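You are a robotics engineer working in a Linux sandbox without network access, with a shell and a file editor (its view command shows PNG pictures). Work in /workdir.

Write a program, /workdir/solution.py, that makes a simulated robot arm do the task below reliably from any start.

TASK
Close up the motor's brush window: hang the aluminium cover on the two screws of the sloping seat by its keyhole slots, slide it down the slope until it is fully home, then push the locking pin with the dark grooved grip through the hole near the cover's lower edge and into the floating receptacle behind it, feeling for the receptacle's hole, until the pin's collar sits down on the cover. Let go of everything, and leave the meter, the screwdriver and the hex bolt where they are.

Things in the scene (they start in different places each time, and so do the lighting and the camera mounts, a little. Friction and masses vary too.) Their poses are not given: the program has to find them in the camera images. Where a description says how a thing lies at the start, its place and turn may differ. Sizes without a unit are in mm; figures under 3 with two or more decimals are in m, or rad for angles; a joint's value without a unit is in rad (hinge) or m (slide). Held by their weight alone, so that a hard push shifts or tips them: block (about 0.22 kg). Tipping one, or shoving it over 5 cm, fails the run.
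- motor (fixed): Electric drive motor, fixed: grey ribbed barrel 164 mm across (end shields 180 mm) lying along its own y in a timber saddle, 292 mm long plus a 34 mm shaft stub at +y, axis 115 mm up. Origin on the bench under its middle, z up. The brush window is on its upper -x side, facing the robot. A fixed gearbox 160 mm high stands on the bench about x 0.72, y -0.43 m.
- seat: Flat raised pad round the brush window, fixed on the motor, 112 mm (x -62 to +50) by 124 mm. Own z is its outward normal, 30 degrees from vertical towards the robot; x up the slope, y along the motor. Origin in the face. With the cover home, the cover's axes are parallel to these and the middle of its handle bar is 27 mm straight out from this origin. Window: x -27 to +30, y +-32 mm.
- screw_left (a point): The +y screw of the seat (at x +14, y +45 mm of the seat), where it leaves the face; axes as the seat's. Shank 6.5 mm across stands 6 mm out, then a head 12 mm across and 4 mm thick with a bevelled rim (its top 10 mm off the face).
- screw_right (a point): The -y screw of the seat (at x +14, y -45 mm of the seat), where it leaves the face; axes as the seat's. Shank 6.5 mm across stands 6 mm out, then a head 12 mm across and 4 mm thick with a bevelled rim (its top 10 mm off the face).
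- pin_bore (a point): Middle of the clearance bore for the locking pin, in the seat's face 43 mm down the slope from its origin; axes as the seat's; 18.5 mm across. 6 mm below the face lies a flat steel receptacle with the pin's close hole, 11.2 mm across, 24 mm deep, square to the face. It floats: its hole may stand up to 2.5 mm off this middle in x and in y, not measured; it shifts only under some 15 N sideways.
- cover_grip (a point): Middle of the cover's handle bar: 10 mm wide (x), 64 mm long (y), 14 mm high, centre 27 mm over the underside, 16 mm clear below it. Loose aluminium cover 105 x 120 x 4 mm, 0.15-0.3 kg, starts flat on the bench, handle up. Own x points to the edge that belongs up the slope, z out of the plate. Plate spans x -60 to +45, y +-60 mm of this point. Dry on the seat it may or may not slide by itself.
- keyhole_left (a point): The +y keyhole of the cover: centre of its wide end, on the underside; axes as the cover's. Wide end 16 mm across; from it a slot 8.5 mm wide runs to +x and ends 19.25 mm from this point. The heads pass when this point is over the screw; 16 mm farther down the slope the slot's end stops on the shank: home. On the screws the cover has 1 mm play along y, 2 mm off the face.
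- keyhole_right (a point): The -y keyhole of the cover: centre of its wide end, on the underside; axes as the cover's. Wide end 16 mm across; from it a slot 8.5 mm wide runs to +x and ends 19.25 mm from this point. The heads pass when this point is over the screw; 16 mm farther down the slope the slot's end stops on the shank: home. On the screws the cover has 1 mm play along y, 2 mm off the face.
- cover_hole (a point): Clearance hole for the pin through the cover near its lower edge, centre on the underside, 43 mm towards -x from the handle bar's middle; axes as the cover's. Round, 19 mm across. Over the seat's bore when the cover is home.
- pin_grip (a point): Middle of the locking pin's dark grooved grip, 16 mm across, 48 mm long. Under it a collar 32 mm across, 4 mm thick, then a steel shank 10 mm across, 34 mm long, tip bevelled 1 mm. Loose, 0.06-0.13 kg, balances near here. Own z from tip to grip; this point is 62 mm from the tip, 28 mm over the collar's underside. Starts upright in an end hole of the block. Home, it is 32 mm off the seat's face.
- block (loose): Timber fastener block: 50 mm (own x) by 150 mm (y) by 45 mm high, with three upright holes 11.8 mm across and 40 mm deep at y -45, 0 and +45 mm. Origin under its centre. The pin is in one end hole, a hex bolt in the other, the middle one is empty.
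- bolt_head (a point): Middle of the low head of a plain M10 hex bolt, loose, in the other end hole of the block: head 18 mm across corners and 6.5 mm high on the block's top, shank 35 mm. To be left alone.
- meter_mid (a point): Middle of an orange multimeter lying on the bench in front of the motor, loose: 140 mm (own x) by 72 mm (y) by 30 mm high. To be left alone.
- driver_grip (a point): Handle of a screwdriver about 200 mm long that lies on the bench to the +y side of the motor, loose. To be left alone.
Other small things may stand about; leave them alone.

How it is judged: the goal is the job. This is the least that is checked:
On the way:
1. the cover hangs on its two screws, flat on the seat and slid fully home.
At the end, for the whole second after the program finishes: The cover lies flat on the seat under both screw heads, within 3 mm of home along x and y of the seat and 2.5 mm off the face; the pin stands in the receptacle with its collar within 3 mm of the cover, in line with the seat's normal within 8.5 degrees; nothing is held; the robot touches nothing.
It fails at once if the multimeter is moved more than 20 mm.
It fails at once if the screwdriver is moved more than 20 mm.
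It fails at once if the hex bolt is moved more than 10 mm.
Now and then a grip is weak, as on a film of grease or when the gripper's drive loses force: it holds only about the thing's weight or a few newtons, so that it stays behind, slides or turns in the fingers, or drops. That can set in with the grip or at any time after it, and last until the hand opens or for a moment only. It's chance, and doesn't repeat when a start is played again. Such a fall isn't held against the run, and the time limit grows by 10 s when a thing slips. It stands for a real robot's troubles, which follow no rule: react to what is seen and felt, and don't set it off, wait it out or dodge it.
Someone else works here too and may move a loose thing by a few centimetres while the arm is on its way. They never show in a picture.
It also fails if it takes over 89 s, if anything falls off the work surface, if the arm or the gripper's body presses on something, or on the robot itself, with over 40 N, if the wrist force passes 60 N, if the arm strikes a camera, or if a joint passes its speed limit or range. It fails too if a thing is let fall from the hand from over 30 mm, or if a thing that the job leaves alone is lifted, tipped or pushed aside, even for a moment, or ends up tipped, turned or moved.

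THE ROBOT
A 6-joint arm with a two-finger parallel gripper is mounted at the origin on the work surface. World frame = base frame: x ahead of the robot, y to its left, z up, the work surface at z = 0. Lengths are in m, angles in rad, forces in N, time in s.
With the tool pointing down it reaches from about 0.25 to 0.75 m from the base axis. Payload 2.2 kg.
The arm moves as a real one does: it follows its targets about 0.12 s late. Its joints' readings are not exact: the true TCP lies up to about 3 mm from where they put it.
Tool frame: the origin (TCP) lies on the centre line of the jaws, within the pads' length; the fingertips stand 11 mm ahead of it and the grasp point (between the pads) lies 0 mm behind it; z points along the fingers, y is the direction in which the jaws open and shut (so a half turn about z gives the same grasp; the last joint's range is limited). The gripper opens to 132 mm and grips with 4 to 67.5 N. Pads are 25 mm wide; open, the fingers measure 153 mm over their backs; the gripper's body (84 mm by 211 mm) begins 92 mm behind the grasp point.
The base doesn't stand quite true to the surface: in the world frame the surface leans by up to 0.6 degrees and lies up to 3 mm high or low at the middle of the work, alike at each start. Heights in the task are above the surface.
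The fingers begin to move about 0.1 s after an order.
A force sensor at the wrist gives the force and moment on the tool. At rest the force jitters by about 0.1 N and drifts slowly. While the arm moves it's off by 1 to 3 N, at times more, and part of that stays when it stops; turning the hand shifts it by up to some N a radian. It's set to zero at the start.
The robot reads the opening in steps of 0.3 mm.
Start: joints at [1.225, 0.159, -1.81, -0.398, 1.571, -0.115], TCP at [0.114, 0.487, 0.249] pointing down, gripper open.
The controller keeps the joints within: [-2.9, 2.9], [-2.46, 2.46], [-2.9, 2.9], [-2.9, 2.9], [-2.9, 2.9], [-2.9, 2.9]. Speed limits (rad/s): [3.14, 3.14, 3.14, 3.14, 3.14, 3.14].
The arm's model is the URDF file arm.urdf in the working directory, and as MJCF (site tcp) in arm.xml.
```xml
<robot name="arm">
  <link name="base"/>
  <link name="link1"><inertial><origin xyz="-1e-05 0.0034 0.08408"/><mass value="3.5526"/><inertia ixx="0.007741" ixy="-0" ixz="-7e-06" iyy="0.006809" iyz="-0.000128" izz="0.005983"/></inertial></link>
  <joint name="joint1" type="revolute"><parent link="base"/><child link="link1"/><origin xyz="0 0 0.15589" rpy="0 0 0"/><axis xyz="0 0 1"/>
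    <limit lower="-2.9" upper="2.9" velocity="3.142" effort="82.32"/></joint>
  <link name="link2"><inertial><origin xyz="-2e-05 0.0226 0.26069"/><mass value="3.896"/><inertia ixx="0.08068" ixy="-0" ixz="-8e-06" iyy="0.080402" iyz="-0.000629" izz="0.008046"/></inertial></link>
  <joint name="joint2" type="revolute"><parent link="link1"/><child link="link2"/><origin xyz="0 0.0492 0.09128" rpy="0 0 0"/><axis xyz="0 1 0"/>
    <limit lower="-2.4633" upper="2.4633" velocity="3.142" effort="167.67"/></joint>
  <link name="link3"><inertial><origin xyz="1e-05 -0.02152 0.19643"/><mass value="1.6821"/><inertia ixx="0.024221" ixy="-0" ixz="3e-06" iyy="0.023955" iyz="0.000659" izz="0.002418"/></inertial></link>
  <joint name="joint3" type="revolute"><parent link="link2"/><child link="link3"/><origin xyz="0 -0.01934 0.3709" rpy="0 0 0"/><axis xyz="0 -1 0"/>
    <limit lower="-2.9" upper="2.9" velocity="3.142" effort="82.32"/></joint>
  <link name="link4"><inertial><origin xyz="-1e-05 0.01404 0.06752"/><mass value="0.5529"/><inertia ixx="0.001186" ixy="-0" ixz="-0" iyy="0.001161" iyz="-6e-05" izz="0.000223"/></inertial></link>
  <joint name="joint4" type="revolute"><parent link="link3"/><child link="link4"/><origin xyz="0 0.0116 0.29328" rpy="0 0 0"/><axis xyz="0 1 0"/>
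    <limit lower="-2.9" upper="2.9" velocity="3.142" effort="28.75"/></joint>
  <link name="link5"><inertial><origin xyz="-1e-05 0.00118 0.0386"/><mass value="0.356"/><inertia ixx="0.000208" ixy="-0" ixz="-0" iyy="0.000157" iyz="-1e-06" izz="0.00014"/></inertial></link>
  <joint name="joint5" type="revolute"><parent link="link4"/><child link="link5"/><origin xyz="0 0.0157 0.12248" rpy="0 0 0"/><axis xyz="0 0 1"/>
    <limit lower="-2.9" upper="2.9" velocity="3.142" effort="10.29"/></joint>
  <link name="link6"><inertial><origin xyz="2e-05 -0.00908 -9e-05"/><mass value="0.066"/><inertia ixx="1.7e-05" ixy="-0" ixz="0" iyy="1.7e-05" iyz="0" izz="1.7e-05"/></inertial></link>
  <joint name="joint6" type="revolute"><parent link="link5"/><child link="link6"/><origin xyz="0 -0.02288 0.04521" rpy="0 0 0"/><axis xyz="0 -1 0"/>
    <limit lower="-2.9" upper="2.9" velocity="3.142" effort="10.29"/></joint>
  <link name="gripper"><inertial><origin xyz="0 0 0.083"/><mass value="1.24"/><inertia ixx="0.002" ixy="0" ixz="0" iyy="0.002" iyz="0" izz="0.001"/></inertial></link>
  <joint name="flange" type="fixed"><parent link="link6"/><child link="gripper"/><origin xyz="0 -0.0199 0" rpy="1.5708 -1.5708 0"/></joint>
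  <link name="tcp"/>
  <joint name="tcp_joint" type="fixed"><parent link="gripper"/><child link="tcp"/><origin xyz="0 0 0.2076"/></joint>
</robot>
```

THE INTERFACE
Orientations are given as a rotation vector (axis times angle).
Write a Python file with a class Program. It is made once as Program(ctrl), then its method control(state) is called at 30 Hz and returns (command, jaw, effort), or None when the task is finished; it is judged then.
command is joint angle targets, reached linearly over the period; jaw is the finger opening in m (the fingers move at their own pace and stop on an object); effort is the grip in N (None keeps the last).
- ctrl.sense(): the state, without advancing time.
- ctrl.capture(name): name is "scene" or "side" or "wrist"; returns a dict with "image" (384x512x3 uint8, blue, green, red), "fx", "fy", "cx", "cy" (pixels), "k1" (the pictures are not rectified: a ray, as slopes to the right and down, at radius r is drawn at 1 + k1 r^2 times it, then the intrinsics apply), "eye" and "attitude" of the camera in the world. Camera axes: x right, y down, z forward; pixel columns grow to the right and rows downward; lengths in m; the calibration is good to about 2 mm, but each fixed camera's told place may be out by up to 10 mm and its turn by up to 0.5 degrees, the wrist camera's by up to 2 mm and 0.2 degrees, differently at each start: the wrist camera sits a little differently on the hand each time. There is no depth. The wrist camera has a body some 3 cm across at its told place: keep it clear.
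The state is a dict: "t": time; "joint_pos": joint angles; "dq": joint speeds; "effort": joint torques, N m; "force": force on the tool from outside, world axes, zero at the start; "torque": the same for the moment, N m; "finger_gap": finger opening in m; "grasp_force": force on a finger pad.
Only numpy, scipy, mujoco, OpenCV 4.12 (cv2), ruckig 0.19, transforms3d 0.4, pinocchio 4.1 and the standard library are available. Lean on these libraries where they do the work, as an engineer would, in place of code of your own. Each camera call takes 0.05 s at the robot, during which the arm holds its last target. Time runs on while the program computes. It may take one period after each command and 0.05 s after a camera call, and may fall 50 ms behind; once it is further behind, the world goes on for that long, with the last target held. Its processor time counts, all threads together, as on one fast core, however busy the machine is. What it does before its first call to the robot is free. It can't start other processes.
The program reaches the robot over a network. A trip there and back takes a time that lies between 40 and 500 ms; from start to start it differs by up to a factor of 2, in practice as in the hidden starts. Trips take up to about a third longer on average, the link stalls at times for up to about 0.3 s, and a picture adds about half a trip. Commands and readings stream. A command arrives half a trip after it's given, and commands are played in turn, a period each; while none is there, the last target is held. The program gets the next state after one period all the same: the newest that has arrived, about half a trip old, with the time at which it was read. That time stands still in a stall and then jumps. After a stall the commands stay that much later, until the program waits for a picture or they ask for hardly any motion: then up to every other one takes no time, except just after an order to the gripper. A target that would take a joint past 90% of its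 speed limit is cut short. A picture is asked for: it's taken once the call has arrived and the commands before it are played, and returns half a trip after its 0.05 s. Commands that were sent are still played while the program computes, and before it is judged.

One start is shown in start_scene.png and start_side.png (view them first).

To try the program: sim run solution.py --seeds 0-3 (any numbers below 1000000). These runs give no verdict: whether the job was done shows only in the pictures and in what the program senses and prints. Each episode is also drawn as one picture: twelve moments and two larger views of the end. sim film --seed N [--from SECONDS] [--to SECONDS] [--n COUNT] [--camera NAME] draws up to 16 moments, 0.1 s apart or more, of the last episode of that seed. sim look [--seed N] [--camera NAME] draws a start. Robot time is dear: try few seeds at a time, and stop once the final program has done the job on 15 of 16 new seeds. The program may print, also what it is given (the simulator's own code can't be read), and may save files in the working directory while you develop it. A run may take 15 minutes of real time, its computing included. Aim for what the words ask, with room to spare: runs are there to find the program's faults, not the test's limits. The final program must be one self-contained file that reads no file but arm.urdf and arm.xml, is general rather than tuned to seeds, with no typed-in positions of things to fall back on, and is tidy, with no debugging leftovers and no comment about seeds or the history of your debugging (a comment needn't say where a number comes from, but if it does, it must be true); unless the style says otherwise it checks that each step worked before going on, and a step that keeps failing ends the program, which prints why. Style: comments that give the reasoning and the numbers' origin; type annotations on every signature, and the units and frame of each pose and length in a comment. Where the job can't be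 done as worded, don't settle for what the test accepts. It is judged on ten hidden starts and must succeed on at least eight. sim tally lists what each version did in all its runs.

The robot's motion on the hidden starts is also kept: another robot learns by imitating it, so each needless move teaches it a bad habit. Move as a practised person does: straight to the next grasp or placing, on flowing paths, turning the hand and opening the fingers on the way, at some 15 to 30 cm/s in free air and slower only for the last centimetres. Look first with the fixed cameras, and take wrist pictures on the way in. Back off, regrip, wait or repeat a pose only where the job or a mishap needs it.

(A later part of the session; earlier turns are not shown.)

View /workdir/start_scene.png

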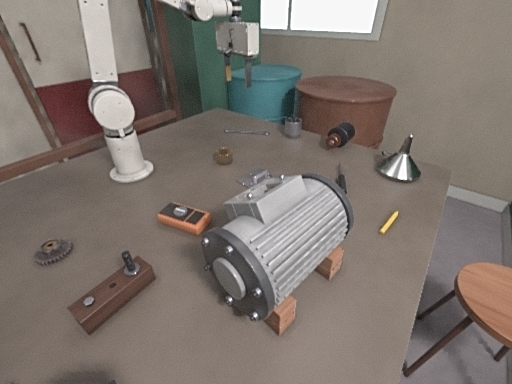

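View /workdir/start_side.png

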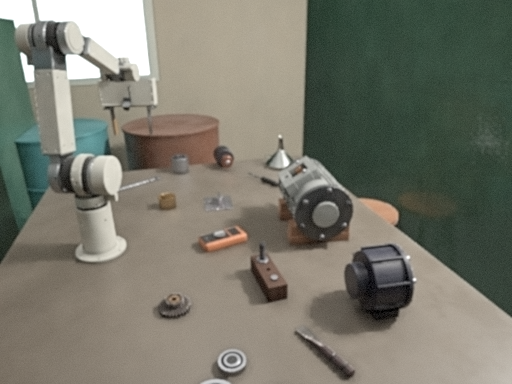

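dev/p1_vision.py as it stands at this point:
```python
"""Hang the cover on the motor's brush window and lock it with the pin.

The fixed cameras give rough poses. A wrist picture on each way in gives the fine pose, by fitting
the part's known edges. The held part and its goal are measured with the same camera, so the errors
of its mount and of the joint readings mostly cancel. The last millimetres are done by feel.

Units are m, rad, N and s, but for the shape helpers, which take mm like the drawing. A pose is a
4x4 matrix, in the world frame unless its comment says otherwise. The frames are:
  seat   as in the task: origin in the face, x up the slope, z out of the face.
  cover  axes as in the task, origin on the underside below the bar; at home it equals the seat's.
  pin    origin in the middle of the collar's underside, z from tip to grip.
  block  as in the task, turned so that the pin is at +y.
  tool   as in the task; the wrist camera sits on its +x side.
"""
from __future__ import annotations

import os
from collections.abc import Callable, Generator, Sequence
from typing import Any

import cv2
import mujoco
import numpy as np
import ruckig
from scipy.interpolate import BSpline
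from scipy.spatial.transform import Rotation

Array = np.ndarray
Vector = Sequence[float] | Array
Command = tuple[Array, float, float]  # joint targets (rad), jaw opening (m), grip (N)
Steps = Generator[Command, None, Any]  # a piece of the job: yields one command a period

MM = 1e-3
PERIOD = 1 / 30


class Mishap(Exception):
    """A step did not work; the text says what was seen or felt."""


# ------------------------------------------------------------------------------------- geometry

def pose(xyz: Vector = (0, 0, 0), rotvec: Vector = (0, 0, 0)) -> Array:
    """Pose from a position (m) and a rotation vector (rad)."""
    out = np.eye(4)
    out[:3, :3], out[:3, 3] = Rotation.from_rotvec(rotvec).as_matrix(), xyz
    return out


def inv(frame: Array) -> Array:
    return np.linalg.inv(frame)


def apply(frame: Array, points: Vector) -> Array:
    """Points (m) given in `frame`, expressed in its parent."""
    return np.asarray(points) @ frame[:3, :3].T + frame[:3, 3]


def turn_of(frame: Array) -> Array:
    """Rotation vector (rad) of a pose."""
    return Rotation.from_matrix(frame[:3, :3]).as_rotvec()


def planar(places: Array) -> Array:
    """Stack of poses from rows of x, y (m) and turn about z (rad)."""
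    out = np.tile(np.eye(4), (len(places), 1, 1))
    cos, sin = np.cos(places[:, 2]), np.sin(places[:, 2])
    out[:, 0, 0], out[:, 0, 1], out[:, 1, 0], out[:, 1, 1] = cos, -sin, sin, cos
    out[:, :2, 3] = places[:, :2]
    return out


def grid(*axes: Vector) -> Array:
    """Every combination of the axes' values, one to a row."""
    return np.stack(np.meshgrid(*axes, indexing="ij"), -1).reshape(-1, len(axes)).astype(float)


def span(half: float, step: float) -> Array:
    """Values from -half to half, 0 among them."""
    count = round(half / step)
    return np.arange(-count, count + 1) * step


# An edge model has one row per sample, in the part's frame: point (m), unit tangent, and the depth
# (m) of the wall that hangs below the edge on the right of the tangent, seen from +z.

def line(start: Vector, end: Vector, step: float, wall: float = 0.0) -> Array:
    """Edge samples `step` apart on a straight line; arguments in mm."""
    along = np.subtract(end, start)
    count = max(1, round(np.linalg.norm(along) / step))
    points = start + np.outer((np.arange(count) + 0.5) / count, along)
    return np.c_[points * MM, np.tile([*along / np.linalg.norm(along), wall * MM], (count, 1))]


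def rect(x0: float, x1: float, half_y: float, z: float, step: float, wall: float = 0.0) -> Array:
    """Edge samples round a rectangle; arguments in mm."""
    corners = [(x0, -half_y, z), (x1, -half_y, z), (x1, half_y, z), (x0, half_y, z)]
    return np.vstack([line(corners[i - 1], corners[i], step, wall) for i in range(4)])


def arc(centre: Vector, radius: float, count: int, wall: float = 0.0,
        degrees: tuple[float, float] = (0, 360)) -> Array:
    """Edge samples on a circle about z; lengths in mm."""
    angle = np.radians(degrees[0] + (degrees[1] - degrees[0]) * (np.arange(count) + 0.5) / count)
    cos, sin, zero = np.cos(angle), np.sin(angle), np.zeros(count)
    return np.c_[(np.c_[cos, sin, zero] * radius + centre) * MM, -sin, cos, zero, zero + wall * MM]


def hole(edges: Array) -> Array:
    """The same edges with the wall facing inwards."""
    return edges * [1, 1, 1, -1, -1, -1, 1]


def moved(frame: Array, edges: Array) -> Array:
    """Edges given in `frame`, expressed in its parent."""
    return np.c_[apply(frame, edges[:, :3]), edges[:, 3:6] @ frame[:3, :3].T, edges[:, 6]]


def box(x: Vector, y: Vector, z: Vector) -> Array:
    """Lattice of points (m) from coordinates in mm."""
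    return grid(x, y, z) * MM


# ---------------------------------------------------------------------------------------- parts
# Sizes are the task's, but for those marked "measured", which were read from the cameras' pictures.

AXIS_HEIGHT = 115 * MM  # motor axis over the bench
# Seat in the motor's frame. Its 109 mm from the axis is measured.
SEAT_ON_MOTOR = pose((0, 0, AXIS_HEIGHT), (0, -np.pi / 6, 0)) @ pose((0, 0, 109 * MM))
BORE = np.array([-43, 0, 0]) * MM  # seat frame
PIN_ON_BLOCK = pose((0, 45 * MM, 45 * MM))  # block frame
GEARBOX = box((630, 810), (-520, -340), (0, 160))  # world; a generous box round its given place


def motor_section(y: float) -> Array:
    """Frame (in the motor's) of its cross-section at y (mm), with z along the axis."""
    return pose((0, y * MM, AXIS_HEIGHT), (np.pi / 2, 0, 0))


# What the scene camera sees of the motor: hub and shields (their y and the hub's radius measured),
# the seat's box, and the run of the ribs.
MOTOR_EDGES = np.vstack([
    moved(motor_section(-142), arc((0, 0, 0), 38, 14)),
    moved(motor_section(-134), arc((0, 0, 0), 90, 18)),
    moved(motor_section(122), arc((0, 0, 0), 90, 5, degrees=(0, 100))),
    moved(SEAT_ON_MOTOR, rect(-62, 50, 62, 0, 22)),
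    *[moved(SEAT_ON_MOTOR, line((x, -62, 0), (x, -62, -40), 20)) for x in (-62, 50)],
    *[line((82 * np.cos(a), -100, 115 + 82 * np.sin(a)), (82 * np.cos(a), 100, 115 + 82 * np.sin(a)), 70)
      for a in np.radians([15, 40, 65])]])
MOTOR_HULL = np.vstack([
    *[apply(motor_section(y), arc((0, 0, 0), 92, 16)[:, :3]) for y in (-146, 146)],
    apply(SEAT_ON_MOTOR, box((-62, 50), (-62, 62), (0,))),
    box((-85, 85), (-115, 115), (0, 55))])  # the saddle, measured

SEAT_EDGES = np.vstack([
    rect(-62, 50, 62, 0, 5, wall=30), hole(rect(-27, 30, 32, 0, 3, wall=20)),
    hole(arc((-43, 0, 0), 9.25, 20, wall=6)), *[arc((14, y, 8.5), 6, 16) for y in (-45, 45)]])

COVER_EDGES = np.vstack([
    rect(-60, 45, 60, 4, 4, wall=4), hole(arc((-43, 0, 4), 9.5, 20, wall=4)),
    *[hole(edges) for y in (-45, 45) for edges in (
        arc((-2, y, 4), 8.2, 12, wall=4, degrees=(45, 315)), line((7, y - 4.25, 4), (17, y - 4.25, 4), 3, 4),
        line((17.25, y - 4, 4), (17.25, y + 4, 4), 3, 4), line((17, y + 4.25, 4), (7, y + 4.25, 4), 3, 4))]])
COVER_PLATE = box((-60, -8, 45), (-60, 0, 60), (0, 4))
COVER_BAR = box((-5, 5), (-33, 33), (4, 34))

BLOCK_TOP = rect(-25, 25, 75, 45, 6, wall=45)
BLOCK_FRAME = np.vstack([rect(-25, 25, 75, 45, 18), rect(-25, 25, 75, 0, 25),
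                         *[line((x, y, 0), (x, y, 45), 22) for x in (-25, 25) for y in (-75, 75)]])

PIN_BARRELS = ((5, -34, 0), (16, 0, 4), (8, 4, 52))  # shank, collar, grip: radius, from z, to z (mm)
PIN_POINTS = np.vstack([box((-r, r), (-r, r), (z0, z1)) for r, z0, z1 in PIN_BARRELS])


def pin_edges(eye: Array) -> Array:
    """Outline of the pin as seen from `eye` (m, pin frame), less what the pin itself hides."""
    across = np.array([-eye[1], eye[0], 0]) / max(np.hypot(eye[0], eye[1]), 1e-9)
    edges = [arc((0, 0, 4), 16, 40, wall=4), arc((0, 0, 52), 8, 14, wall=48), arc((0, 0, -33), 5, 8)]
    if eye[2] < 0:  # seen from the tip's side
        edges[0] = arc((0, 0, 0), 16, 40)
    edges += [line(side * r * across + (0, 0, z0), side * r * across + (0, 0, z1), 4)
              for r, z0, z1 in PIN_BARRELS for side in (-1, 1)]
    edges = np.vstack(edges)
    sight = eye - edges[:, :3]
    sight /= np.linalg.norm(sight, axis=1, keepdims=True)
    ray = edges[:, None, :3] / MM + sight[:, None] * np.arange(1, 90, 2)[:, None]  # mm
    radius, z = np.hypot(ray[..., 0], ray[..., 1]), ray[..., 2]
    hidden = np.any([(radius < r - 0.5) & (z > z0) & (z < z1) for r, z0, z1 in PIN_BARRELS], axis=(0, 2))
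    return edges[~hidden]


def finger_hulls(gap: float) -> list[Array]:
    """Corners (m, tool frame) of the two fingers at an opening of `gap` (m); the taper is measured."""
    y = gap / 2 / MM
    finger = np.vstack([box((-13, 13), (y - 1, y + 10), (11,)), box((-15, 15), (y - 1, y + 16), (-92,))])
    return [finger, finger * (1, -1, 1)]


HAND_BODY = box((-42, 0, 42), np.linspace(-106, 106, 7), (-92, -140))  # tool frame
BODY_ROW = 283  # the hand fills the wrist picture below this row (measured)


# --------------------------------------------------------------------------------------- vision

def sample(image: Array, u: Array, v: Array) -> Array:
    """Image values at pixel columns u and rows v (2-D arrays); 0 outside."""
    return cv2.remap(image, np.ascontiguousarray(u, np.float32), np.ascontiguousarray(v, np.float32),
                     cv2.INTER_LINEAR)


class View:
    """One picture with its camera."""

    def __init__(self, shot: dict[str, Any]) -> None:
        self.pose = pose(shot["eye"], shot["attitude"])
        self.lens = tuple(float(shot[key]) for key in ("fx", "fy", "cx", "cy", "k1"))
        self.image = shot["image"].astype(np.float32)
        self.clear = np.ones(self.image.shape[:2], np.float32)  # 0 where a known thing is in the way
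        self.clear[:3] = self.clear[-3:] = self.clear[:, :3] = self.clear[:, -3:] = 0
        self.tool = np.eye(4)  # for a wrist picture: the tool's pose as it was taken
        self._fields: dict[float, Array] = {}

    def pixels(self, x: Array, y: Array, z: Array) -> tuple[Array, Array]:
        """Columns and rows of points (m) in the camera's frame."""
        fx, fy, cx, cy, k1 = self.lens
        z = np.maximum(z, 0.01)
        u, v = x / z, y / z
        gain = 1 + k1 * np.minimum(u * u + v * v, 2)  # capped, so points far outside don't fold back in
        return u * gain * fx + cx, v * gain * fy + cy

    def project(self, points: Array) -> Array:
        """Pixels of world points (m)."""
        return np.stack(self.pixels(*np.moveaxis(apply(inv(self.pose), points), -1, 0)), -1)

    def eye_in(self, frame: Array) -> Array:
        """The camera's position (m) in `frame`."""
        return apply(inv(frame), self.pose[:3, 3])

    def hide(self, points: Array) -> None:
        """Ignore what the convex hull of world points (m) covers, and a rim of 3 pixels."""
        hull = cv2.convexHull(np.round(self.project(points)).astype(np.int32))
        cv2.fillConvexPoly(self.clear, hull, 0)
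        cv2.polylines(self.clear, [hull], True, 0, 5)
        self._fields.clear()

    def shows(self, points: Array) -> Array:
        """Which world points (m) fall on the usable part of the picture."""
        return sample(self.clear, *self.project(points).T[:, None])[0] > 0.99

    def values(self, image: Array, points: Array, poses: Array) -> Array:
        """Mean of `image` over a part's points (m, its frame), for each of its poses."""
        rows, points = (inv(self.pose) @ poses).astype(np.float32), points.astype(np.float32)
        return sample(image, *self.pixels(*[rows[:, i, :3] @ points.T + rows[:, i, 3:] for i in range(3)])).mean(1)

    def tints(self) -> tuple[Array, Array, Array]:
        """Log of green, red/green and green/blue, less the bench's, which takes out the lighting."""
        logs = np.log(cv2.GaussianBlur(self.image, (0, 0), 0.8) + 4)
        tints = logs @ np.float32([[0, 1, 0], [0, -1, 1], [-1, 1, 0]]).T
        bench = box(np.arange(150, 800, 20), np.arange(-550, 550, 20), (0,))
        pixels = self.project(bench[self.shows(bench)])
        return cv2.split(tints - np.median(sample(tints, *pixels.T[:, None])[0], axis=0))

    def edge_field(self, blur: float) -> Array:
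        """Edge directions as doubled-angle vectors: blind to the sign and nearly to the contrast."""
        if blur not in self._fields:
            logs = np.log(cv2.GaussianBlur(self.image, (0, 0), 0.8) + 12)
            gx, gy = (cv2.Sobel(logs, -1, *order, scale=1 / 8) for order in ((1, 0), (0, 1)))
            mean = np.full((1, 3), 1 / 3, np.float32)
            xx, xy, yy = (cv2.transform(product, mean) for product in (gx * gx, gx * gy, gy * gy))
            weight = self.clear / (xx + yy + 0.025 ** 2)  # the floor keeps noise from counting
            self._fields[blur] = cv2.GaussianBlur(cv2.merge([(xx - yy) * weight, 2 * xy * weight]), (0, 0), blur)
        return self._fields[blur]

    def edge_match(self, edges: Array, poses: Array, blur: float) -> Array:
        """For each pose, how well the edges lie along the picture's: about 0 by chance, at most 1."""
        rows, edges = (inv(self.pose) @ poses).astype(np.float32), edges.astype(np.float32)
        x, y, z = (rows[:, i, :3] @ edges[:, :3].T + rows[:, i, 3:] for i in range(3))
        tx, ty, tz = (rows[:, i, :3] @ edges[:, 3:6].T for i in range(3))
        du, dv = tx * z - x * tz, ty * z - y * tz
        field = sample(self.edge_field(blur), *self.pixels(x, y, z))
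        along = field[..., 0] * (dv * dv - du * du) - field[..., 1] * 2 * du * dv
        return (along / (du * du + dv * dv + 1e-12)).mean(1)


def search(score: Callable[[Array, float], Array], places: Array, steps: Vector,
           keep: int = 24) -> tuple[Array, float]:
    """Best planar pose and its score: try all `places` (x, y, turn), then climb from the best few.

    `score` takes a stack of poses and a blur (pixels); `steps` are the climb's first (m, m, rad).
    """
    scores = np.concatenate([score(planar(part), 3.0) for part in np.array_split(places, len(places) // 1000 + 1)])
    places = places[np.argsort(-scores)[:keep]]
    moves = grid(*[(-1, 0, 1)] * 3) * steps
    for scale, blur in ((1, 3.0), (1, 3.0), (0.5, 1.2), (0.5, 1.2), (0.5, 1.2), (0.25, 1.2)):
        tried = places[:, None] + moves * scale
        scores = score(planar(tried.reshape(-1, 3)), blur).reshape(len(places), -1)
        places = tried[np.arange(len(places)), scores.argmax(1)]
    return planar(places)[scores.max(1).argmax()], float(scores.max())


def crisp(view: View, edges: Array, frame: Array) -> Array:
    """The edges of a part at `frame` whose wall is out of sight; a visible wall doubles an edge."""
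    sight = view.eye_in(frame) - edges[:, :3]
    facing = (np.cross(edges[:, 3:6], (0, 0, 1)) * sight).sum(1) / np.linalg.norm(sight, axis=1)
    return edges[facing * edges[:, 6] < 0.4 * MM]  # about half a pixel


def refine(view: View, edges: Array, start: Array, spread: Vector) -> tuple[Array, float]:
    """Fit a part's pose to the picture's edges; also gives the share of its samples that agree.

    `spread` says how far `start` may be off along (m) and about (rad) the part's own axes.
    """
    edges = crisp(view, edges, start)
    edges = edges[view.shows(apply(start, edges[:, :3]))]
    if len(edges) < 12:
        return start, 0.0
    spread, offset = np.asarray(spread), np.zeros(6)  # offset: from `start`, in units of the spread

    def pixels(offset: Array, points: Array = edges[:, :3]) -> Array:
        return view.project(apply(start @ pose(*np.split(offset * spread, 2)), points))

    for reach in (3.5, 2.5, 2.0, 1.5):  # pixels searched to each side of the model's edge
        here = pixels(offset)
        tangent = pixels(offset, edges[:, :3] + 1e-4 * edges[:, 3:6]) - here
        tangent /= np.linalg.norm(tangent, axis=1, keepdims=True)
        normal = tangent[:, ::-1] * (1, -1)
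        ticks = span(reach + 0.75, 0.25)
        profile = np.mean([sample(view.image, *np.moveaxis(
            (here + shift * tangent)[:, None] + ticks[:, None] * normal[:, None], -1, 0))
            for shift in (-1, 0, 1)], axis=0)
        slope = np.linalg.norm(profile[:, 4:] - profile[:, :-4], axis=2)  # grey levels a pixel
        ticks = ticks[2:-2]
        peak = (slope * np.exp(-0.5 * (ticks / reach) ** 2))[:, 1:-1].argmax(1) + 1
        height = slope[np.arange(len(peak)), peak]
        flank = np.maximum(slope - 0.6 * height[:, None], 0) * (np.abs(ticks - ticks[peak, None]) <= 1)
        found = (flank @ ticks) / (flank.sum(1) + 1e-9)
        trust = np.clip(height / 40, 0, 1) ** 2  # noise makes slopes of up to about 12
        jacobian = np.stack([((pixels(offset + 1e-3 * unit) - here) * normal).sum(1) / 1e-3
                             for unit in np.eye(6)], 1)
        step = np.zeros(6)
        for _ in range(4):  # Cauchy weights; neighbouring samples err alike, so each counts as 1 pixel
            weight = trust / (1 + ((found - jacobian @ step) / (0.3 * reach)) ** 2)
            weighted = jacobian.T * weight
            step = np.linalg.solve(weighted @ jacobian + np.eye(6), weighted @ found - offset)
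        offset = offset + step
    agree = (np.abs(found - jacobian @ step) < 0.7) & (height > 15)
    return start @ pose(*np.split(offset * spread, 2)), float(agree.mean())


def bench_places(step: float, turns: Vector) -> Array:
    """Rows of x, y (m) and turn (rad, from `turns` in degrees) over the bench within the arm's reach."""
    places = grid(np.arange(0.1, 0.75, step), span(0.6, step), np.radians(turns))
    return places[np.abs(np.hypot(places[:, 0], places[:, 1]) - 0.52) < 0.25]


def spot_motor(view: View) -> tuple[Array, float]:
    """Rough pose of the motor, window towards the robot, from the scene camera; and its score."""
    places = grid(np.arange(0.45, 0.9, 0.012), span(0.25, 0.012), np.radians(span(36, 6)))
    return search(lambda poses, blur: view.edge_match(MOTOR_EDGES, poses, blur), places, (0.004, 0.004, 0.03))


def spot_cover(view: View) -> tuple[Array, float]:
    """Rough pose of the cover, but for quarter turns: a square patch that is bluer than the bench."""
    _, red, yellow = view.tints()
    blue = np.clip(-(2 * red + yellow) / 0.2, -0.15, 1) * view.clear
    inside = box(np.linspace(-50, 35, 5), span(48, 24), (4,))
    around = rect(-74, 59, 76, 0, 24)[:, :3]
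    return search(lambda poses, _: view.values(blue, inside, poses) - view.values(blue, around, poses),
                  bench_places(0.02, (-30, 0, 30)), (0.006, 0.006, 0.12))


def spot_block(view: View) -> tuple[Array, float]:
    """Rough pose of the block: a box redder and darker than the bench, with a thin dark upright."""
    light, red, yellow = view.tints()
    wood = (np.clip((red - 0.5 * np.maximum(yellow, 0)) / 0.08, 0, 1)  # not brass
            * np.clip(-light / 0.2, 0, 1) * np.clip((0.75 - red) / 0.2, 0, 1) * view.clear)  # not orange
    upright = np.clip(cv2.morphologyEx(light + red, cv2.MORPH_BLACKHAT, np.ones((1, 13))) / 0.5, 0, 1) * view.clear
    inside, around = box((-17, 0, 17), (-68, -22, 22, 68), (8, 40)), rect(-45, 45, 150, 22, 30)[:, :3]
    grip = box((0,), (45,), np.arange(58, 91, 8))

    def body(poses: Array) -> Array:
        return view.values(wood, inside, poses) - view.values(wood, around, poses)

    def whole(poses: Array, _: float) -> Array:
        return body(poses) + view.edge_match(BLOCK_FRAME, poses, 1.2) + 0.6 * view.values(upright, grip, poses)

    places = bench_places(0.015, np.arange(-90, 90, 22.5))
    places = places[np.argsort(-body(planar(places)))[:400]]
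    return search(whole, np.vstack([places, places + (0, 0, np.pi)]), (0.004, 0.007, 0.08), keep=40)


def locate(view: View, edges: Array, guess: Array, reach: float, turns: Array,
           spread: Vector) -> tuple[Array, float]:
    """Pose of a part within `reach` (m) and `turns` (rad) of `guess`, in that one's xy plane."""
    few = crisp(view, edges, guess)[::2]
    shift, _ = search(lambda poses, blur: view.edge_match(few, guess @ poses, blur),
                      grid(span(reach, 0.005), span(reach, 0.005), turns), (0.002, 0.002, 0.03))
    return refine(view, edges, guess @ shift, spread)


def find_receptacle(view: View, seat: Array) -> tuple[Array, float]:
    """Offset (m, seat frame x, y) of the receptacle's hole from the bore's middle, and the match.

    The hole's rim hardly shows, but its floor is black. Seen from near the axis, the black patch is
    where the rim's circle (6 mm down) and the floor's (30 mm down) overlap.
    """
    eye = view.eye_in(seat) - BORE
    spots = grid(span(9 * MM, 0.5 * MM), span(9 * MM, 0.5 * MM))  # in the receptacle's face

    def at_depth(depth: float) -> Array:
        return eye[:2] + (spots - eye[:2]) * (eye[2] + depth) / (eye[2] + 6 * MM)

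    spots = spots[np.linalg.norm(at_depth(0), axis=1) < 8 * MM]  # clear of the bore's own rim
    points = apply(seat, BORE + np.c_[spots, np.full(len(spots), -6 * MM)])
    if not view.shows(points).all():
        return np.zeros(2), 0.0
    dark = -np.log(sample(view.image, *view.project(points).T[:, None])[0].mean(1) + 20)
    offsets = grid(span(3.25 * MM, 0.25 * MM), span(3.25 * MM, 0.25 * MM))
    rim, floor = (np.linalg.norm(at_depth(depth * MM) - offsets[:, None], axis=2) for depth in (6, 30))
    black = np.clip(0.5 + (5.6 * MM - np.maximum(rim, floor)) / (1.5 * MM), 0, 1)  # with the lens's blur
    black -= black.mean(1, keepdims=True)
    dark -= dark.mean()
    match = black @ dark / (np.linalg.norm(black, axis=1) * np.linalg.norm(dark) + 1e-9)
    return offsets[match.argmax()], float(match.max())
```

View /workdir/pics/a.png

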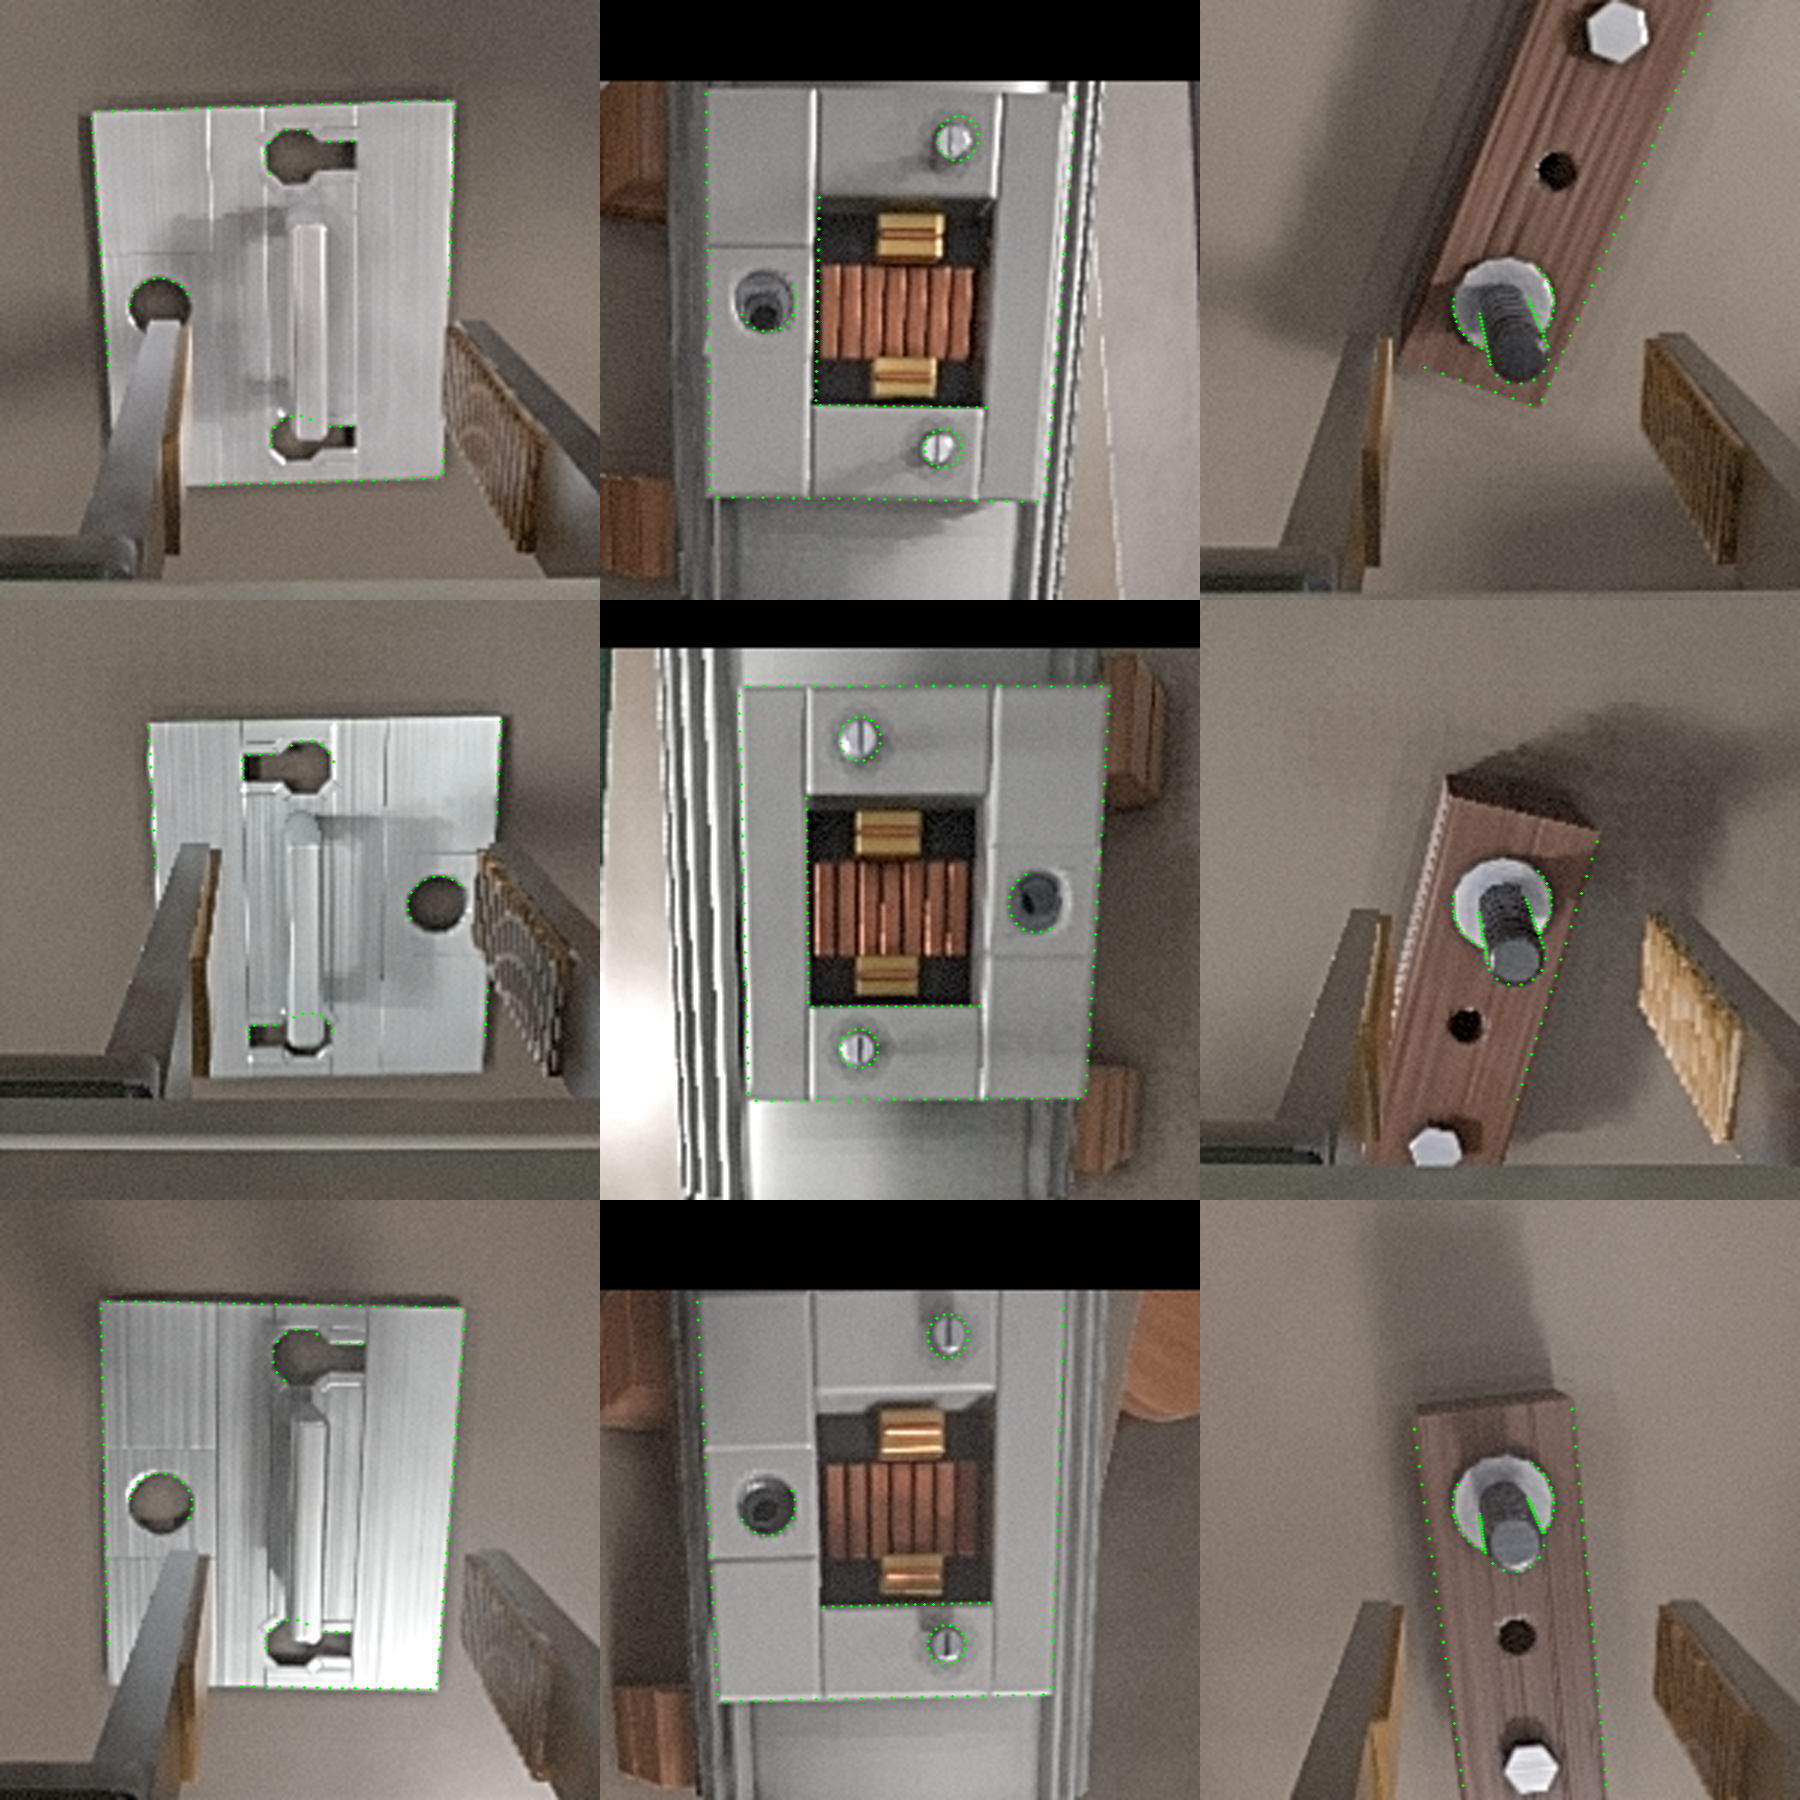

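```bash
cd /workdir; cat > dev/p2_motion.py <<'E'

# --------------------------------------------------------------------------------------- motion

FAST = 0.28  # m/s in free air
FORCE_STOP = 15.0  # N; well over the sensor's 3 N error in motion plus the cover's weight


class Kinematics:
    """The arm's model. Joint angles in rad; poses are the tool's."""

    def __init__(self) -> None:
        beside = os.path.join(os.path.dirname(os.path.abspath(__file__)), "arm.xml")
        self.model = mujoco.MjModel.from_xml_path(beside if os.path.exists(beside) else "arm.xml")
        self.data = mujoco.MjData(self.model)

    def forward(self, joints: Array) -> Array:
        self.data.qpos[:] = joints
        mujoco.mj_kinematics(self.model, self.data)
        tool = np.eye(4)
        tool[:3, :3], tool[:3, 3] = self.data.site_xmat[0].reshape(3, 3), self.data.site_xpos[0]
        return tool

    def inverse(self, tool: Array, joints: Array) -> Array:
        """Joint angles for `tool`, by damped least squares from `joints`."""
        jacobian = np.zeros((6, 6))
        for _ in range(60):
            now = self.forward(joints)
            error = np.r_[tool[:3, 3] - now[:3, 3], turn_of(tool @ now.T * 0 + pose_turn(tool, now))]
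            if np.abs(error).max() < 1e-6:
                joints = np.r_[joints[:5], (joints[5] + np.pi) % (2 * np.pi) - np.pi]
                if np.all(np.abs(joints) < self.model.jnt_range[:, 1] - 0.03):
                    return joints
                break
            mujoco.mj_comPos(self.model, self.data)
            mujoco.mj_jacSite(self.model, self.data, jacobian[:3], jacobian[3:], 0)
            step = np.linalg.solve(jacobian.T @ jacobian + 1e-5 * np.eye(6), jacobian.T @ error)
            joints = joints + step * min(1.0, 0.3 / np.abs(step).max())
        raise Mishap(f"the arm cannot reach {np.round(tool[:3, 3], 3)} with the hand turned as needed")


def progress(length: float, speed: float, end_speed: float) -> Array:
    """Distance (m) covered after each period on a jerk-limited run from rest; speeds in m/s."""
    job, trajectory = ruckig.InputParameter(1), ruckig.Trajectory(1)
    job.current_position, job.target_position, job.target_velocity = [0.0], [length], [end_speed]
    job.max_velocity, job.max_acceleration, job.max_jerk = [speed], [0.9], [4.0]
    ruckig.Ruckig(1).calculate(job, trajectory)
    count = max(1, int(np.ceil(trajectory.duration / PERIOD)))
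    return np.array([trajectory.at_time(trajectory.duration * (i + 1) / count)[0][0] for i in range(count)])


class Robot:
    """The arm, the hand and the wrist's senses. Methods that take time yield one command a period."""

    def __init__(self, ctrl: Any) -> None:
        self.ctrl, self.kin = ctrl, Kinematics()
        self.state = ctrl.sense()
        self.joints = np.array(self.state["joint_pos"])  # the last target
        self.jaw, self.effort = float(self.state["finger_gap"]), 30.0
        self.forces = [np.zeros(3)]  # the last few readings (N, world)
        self.zero = np.zeros(3)  # what the sensor reads (N, world) with nothing touched
        self.least_gap = 0.0  # m; while a part is held, a smaller opening means it is gone
        self.mount = inv(self.tool) @ View(ctrl.capture("wrist")).pose  # wrist camera, tool frame

    def update(self, state: dict[str, Any]) -> None:
        self.state = state
        self.forces = [*self.forces[-5:], np.array(state["force"])]

    @property
    def target(self) -> Array:
        """The tool's commanded pose."""
        return self.kin.forward(self.joints)

    @property
    def tool(self) -> Array:
        """The tool's pose by the latest readings."""
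        return self.kin.forward(self.state["joint_pos"])

    @property
    def force(self) -> Array:
        """Contact force on the tool (N, world)."""
        return np.mean(self.forces[-2:], axis=0) - self.zero

    def tare(self) -> None:
        self.zero = np.mean(self.forces, axis=0)

    def step(self, tool: Array | None = None) -> Steps:
        """One period, towards `tool` if given."""
        if tool is not None:
            self.joints = self.kin.inverse(tool, self.joints)
        yield self.joints, self.jaw, self.effort
        if self.state["finger_gap"] < self.least_gap:
            self.least_gap = 0.0
            raise Slipped("it slipped out of the fingers")

    def wait(self, seconds: float) -> Steps:
        for _ in range(round(seconds / PERIOD)):
            yield from self.step()

    def path(self, goal: Array, via: Sequence[Array] = ()) -> tuple[Array, Array]:
        """Tool poses along a smooth curve from the target to `goal`, and the run (m) up to each.

        The points `via` (m, world) pull on the curve as a B-spline's control points do. The hand
        turns as it would in a joint move, so it never winds the last joint past its limit, and it
        does so mid-way, so that it leaves and arrives straight.
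        """
        points = np.array([self.target[:3, 3], *via, goal[:3, 3]])
        degree = min(3, len(points) - 1)
        knots = np.r_[np.zeros(degree), np.linspace(0, 1, len(points) - degree + 1), np.ones(degree)]
        places = BSpline(knots, points, degree)(np.linspace(0, 1, 61))
        run = np.r_[0, np.cumsum(np.linalg.norm(np.diff(places, axis=0), axis=1) + 1e-9)]
        ...
E
echo
```

```bash
cd /workdir; cat > dev/p2_motion.py <<'E'

# --------------------------------------------------------------------------------------- motion

FAST = 0.28  # m/s in free air
TURN_RADIUS = 0.18  # m of run that a radian of turn counts as: 1.6 rad/s at most, half the limit
FORCE_STOP = 15.0  # N; well over the sensor's 3 N error in motion plus the cover's weight


class Kinematics:
    """The arm's model. Joint angles in rad; poses are the tool's."""

    def __init__(self) -> None:
        self.model = mujoco.MjModel.from_xml_path("arm.xml")
        self.data = mujoco.MjData(self.model)

    def forward(self, joints: Array) -> Array:
        self.data.qpos[:] = joints
        mujoco.mj_kinematics(self.model, self.data)
        tool = np.eye(4)
        tool[:3, :3], tool[:3, 3] = self.data.site_xmat[0].reshape(3, 3), self.data.site_xpos[0]
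        return tool

    def inverse(self, tool: Array, joints: Array) -> Array:
        """Joint angles for `tool`, by damped least squares from `joints`."""
        jacobian = np.zeros((6, 6))
        for _ in range(60):
            now = self.forward(joints)
            error = np.r_[tool[:3, 3] - now[:3, 3], turn_of(tool @ inv(now))]
            if np.abs(error).max() < 1e-6:
                joints = np.r_[joints[:5], (joints[5] + np.pi) % (2 * np.pi) - np.pi]
                if np.all(np.abs(joints) < self.model.jnt_range[:, 1] - 0.03):
                    return joints
                break
            mujoco.mj_comPos(self.model, self.data)
            mujoco.mj_jacSite(self.model, self.data, jacobian[:3], jacobian[3:], 0)
            step = np.linalg.solve(jacobian.T @ jacobian + 1e-5 * np.eye(6), jacobian.T @ error)
            joints = joints + step * min(1.0, 0.3 / np.abs(step).max())
        raise Mishap(f"the arm cannot reach {np.round(tool[:3, 3], 3)} with the hand turned as needed")


def progress(length: float, speed: float, end_speed: float) -> Array:
    """Distance (m) covered after each period on a jerk-limited run from rest; speeds in m/s."""
    job, trajectory = ruckig.InputParameter(1), ruckig.Trajectory(1)
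    job.current_position, job.target_position, job.target_velocity = [0.0], [length], [end_speed]
    job.max_velocity, job.max_acceleration, job.max_jerk = [speed], [0.9], [4.0]
    ruckig.Ruckig(1).calculate(job, trajectory)
    count = max(1, int(np.ceil(trajectory.duration / PERIOD)))
    return np.array([trajectory.at_time(trajectory.duration * (i + 1) / count)[0][0] for i in range(count)])


class Robot:
    """The arm, the hand and the wrist's senses. Methods that take time yield one command a period."""

    def __init__(self, ctrl: Any) -> None:
        self.ctrl, self.kin = ctrl, Kinematics()
        self.state = ctrl.sense()
        self.joints = np.array(self.state["joint_pos"])  # the last target
        self.jaw, self.effort = float(self.state["finger_gap"]), 45.0
        self.forces = [np.zeros(3)]  # the last few readings (N, world)
        self.zero = np.zeros(3)  # what the sensor reads (N, world) with nothing touched
        self.least_gap = 0.0  # m; while a part is held, a smaller opening means it is gone
        self.mount = inv(self.tool) @ View(ctrl.capture("wrist")).pose  # wrist camera, tool frame

    def update(self, state: dict[str, Any]) -> None:
        self.state = state
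        self.forces = [*self.forces[-3:], np.array(state["force"])]

    @property
    def target(self) -> Array:
        """The tool's commanded pose."""
        return self.kin.forward(self.joints)

    @property
    def tool(self) -> Array:
        """The tool's pose by the latest readings."""
        return self.kin.forward(self.state["joint_pos"])

    @property
    def force(self) -> Array:
        """Contact force on the tool (N, world)."""
        return np.mean(self.forces[-2:], axis=0) - self.zero

    def tare(self) -> None:
        self.zero = np.mean(self.forces, axis=0)

    def step(self, tool: Array | None = None) -> Steps:
        """One period, towards `tool` if given."""
        if tool is not None:
            self.joints = self.kin.inverse(tool, self.joints)
        yield self.joints, self.jaw, self.effort
        if self.state["finger_gap"] < self.least_gap:
            self.least_gap = 0.0
            raise Mishap("it slipped out of the fingers")

    def wait(self, seconds: float) -> Steps:
        for _ in range(round(seconds / PERIOD)):
            yield from self.step()

    def path(self, goal: Array, via: Sequence[Array] = (), lead: float = 0.0, tail: float = 0.0) -> Array:
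        """Tool poses on a smooth curve from the target to `goal`.

        It backs `lead` (m) straight out along the fingers, bends towards the points `via` (m, world)
        as a Bezier curve, and goes the last `tail` (m) straight in. The hand turns on the bend as it
        would in a joint move, so it never winds the last joint past its limit.
        """
        start = self.target
        controls = np.array([apply(start, (0, 0, -lead)), *via, apply(goal, (0, 0, -tail))])
        bend = BPoly(controls[:, None], (0, 1))(np.linspace(0, 1, 61))
        share = np.r_[0, np.cumsum(np.linalg.norm(np.diff(bend, axis=0), axis=1) + 1e-9)]
        share = (1 - np.cos(np.pi * share / share[-1])) / 2
        swing = self.kin.inverse(goal, self.joints) - self.joints
        poses = np.array([start, *[self.kin.forward(self.joints + part * swing) for part in share], goal])
        poses[1:-1, :3, 3] = bend
        return poses

    def follow(self, poses: Array, speed: float = FAST, end_speed: float = 0.0) -> Steps:
        """Run along a path at up to `speed` (m/s), and stop if something is in the way."""
        turns = Rotation.from_matrix(poses[:, :3, :3])
        strides = np.hypot(np.linalg.norm(np.diff(poses[:, :3, 3], axis=0), axis=1),
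                           TURN_RADIUS * (turns[1:] * turns[:-1].inv()).magnitude())
        run = np.r_[0, np.cumsum(strides + 1e-9)]
        marks = np.minimum(progress(run[-1], speed, end_speed), run[-1])
        limit = FORCE_STOP + np.linalg.norm(self.force)
        for mark, turn in zip(marks, Slerp(run, turns)(marks).as_rotvec()):
            yield from self.step(pose([np.interp(mark, run, poses[:, i, 3]) for i in range(3)], turn))
            if np.linalg.norm(self.force) > limit:
                yield from self.give_way()
                raise Mishap("the hand met something in its way")

    def give_way(self) -> Steps:
        """Take the target back to where the arm was stopped, and 3 mm farther with the force."""
        clear = pose(3 * MM * self.force / np.linalg.norm(self.force)) @ self.tool
        start, end = self.joints, self.kin.inverse(clear, self.joints)
        for part in np.linspace(0, 1, 5)[1:]:
            self.joints = start + part * (end - start)
            yield from self.step()
        yield from self.wait(0.3)

    def look(self) -> View:
        """A wrist picture, with the hand itself blanked out."""
        view = View(self.ctrl.capture("wrist"))
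        view.tool = view.pose @ inv(self.mount)
        view.clear[BODY_ROW:] = 0
        for hull in finger_hulls(self.ctrl.sense()["finger_gap"]):
            view.hide(apply(view.tool, hull))
        return view

    def grip(self, width: float) -> Steps:
        """Close on a part that is `width` (m) across."""
        self.jaw, gaps = 0.0, []
        for _ in range(60):
            yield from self.step()
            gaps.append(self.state["finger_gap"])
            if gaps[-1] < width + 2 * MM and np.ptp(gaps[-3:]) < 0.4 * MM:
                break
        if abs(gaps[-1] - width) > 2 * MM:
            raise Mishap(f"the fingers closed to {gaps[-1] / MM:.1f} mm, not {width / MM:.0f} mm")
        self.least_gap = width - 4 * MM

    def release(self, opening: float) -> Steps:
        """Open to `opening` (m); returns once the fingers are well on their way."""
        self.least_gap, self.jaw = 0.0, opening
        enough = min(self.state["finger_gap"] + 4 * MM, opening - MM)
        for _ in range(45):
            if self.state["finger_gap"] > enough:
                return
            yield from self.step()
        raise Mishap("the fingers do not open")
E
cat > dev/p3_job.py <<'E'


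# ------------------------------------------------------------------------------------------ job

def hand_over(height: float, side: int) -> Array:
    """Tool pose in a part's frame: `height` (m) up, jaws along x, the camera on the `side` (+-1) of y."""
    return np.array([[0, side, 0, 0], [side, 0, 0, 0], [0, 0, -1, height], [0, 0, 0, 1.0]])


class Program:
    def __init__(self, ctrl: Any) -> None:
        cv2.setNumThreads(1)
        self.ctrl = ctrl
        self.robot = Robot(ctrl)
        self.job = self.run()

    def control(self, state: dict[str, Any]) -> Command | None:
        self.robot.update(state)
        return next(self.job, None)

    def travel(self, goal, lead=0.0, tail=0.0, out=.1, into=.1):
        r=self.robot
        yield from r.follow(r.path(goal,[apply(r.target,(0,0,-lead-out)),apply(goal,(0,0,-tail-into))],lead,tail))

    def creep(self, frame, v, limit, dist):
        r=self.robot; T=r.target; v=frame[:3,:3]@v; n=np.linalg.norm(v)
        for i in range(int(dist/n/PERIOD)):
            yield from r.step(pose(v*PERIOD*(i+1))@T)
            if -r.force@v/n>limit: break

    def run(self) -> Steps:
        r=self.robot
        scene,side=View(self.ctrl.capture('scene')),View(self.ctrl.capture('side'))
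        motor,_=spot_motor(scene)
        for v in(scene,side): v.hide(apply(motor,MOTOR_HULL));v.hide(GEARBOX)
        cover,_=spot_cover(side); block,_=max(spot_block(scene),spot_block(side),key=lambda a:a[1])
        seat=motor@SEAT_ON_MOTOR
        s=1 if cover[1,3]<motor[1,3] else -1
        r.jaw=.06
        yield from self.travel(cover@hand_over(.08,s),out=0)
        v=r.look(); cover,q=locate(v,COVER_EDGES,cover,.06,np.radians(span(24,6)),[.003,.003,.004,.01,.01,.05]);print('cover',q)
        g=cover@hand_over(.024,s)
        yield from r.follow(r.path(g,[apply(g,(0,0,-.04))],tail=.012),.12)
        yield from r.grip(.010)
        held=inv(r.tool)@cover
        yield from self.travel(seat@pose((-.03+s*.022,-s*.095,0))@hand_over(.1,s),lead=.01,out=.2,into=.03)
        v=r.look(); c,q=refine(v,COVER_EDGES,v.tool@held,[.003,.003,.003,.05,.005,.02]);held=inv(v.tool)@c;print('held',q,held[:3,3],turn_of(held@hand_over(0,s)))
        v.hide(apply(c,COVER_PLATE))
        seat,q=locate(v,SEAT_EDGES,seat,.03,np.radians(span(6,3)),[.003,.003,.004,.01,.01,.05]);rec=find_receptacle(v,seat);print('seat',q,rec)
        self.info=dict(seat=seat,held=held)
        g=seat@pose((.016,0,.014))@inv(held)
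        yield from r.follow(r.path(g,[apply(g,(0,0,-.04))],tail=.005))
        yield from r.wait(.8); r.tare(); r.look()
        yield from self.creep(seat,np.array([0,0,-.008]),3,.02)
        yield from r.wait(1.)
        yield from self.creep(seat,np.array([0,0,.004]),99,.0015)
        yield from r.wait(.5)
        yield from self.creep(seat,np.array([-.008,0,0]),9,.02)
        yield from r.wait(.7)
        yield from r.release(.05)
        yield from r.follow(r.path(r.target@pose((0,0,-.06))))
        r.look()
        pin=block@PIN_ON_BLOCK; r.jaw=.05
        P=pose(pin[:3,3])
        yield from self.travel(P@hand_over(.09,s),out=.08,into=.15)
        v=r.look();e=np.vstack([moved(inv(PIN_ON_BLOCK),BLOCK_TOP),pin_edges(v.eye_in(pin))]);pin,q=locate(v,e,pin,.05,np.radians(span(18,6)),[.003,.003,.004,.01,.01,.05]);print('pin',q)
        P=pose(pin[:3,3]);g=P@hand_over(.021,s)
        yield from r.follow(r.path(g,[apply(g,(0,0,-.06))],tail=.045),.12)
        yield from r.grip(.016);held=inv(r.tool)@P; r.look()
        B=seat@pose(BORE+[*rec[0],0])
        yield from self.travel(B@pose((0,0,.05))@inv(held),lead=.04,out=.2,into=.08)
        v=r.look();c,q=refine(v,pin_edges(v.eye_in(v.tool@held)),v.tool@held,[.003,.003,.002,.01,.005,.001]);print('pinheld',q,held[:3,3],(inv(v.tool)@c)[:3,3]);held=inv(v.tool)@c
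        self.info['pin']=held;self.info['B']=B
        yield from r.follow(r.path(B@pose((0,0,.033))@inv(held)))
        yield from r.wait(.6); r.tare()
        yield from self.creep(seat,np.array([0,0,-.008]),6,.035)
        yield from r.wait(.7)
        yield from r.release(.03)
        yield from r.follow(r.path(r.target@pose((0,0,-.07))))
        r.look()
E
cat > dev/logger.py <<'E'
import pickle,time,sys,traceback
class _Ctrl:
    def __init__(s,c,ev): s.c=c;s.ev=ev
    def sense(s): r=s.c.sense();s.ev.append(('sense',r));return r
    def capture(s,n): r=s.c.capture(n);s.ev.append(('cap',n,r));return r
_P=Program
class Program:
    def __init__(s,c): s.ev=[];s.name='/workdir/data/r%d.pkl'%(time.time()*1e6%1e12);s.p=_P(_Ctrl(c,s.ev));s.n=0;s.f=open(s.name,'wb');print('log',s.name)
    def control(s,st):
        s.ev.append(('st',st))
        try: r=s.p.control(st)
        except Exception: traceback.print_exc(file=sys.stdout);r=None
        s.ev.append(('cmd',r))
        if r is None: s.ev.append(('info',{k:v for k,v in vars(s.p).items() if isinstance(v,(dict,np.ndarray))}))
        for e in s.ev: pickle.dump(e,s.f)
        s.f.flush();s.ev.clear()
        return r
E
cat > dev/run.sh <<'E'
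#!/bin/bash
# usage: run.sh seeds [extra dev patch]
cd /workdir
cat solution.py $2 dev/logger.py > dev_run.py
sim run dev_run.py --seeds $1 > /tmp/o.txt 2>&1
python3 - <<'P'
import re,os
t=open('/tmp/o.txt').read()
for s,f in re.findall(r'seed (\d+): (?:(?!seed \d+:).)*?log (/workdir/data/r\d+.pkl)',t,re.S): os.rename(f,'data/L%s.pkl'%s)
print(re.sub(r'(?m)^\s*(log /work.*|printed:)\n|\(forces smoothed[^)]*\)','',t))
P
E
chmod +x dev/run.sh
python3 - <<'E'
p='dev/p1_vision.py';t=open(p).read()
t=t.replace("import os\n","").replace("import BSpline","import BPoly").replace("import Rotation\n","import Rotation, Slerp\n")
open(p,'w').write(t)
E
cat dev/p1_vision.py dev/p2_motion.py dev/p3_job.py > solution.py; dev/run.sh 2,5
```

```text
seed 2: ran (31.22 s, 0.08 s of it while the program computed)
  peaks : {'wrist_N': 13.72, 'joint_speed': 0.28}; upsets: ['cover was moved 19 mm at 3.7 s']
    cover 0.9375
    held 0.8526315789473684 [ 0.00040954 -0.00028773  0.02409173] [0.00042269 0.01995739 0.00082251]
    seat 0.7727272727272727 (array([0.00125, 0.00125]), 0.8673093508058172)
    pin 0.5643564356435643
    pinheld 0.0 [-7.13017292e-05  1.52666569e-04  2.12486506e-02] [-7.13017292e-05  1.52666569e-04  2.12486506e-02]
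seed 5: ran (31.87 s, 0.12 s of it while the program computed)
  peaks : {'wrist_N': 32.77, 'joint_speed': 0.39}
    cover 0.9682539682539683
    held 0.87 [-0.00038132 -0.00044793  0.02424242] [-0.00044981  0.01136653 -0.00274356]
    seat 0.7464788732394366 (array([-0.00325, -0.00025]), 0.8699410920415883)
    pin 0.6833333333333333
    pinheld 0.0 [-4.15710275e-04  8.04801145e-05  2.09904834e-02] [-4.15710275e-04  8.04801145e-05  2.09904834e-02]
seed 2 drawn, picture: /workdir/pics/film_29_2.png
seed 5 drawn, picture: /workdir/pics/film_29_5.png
2 run
```

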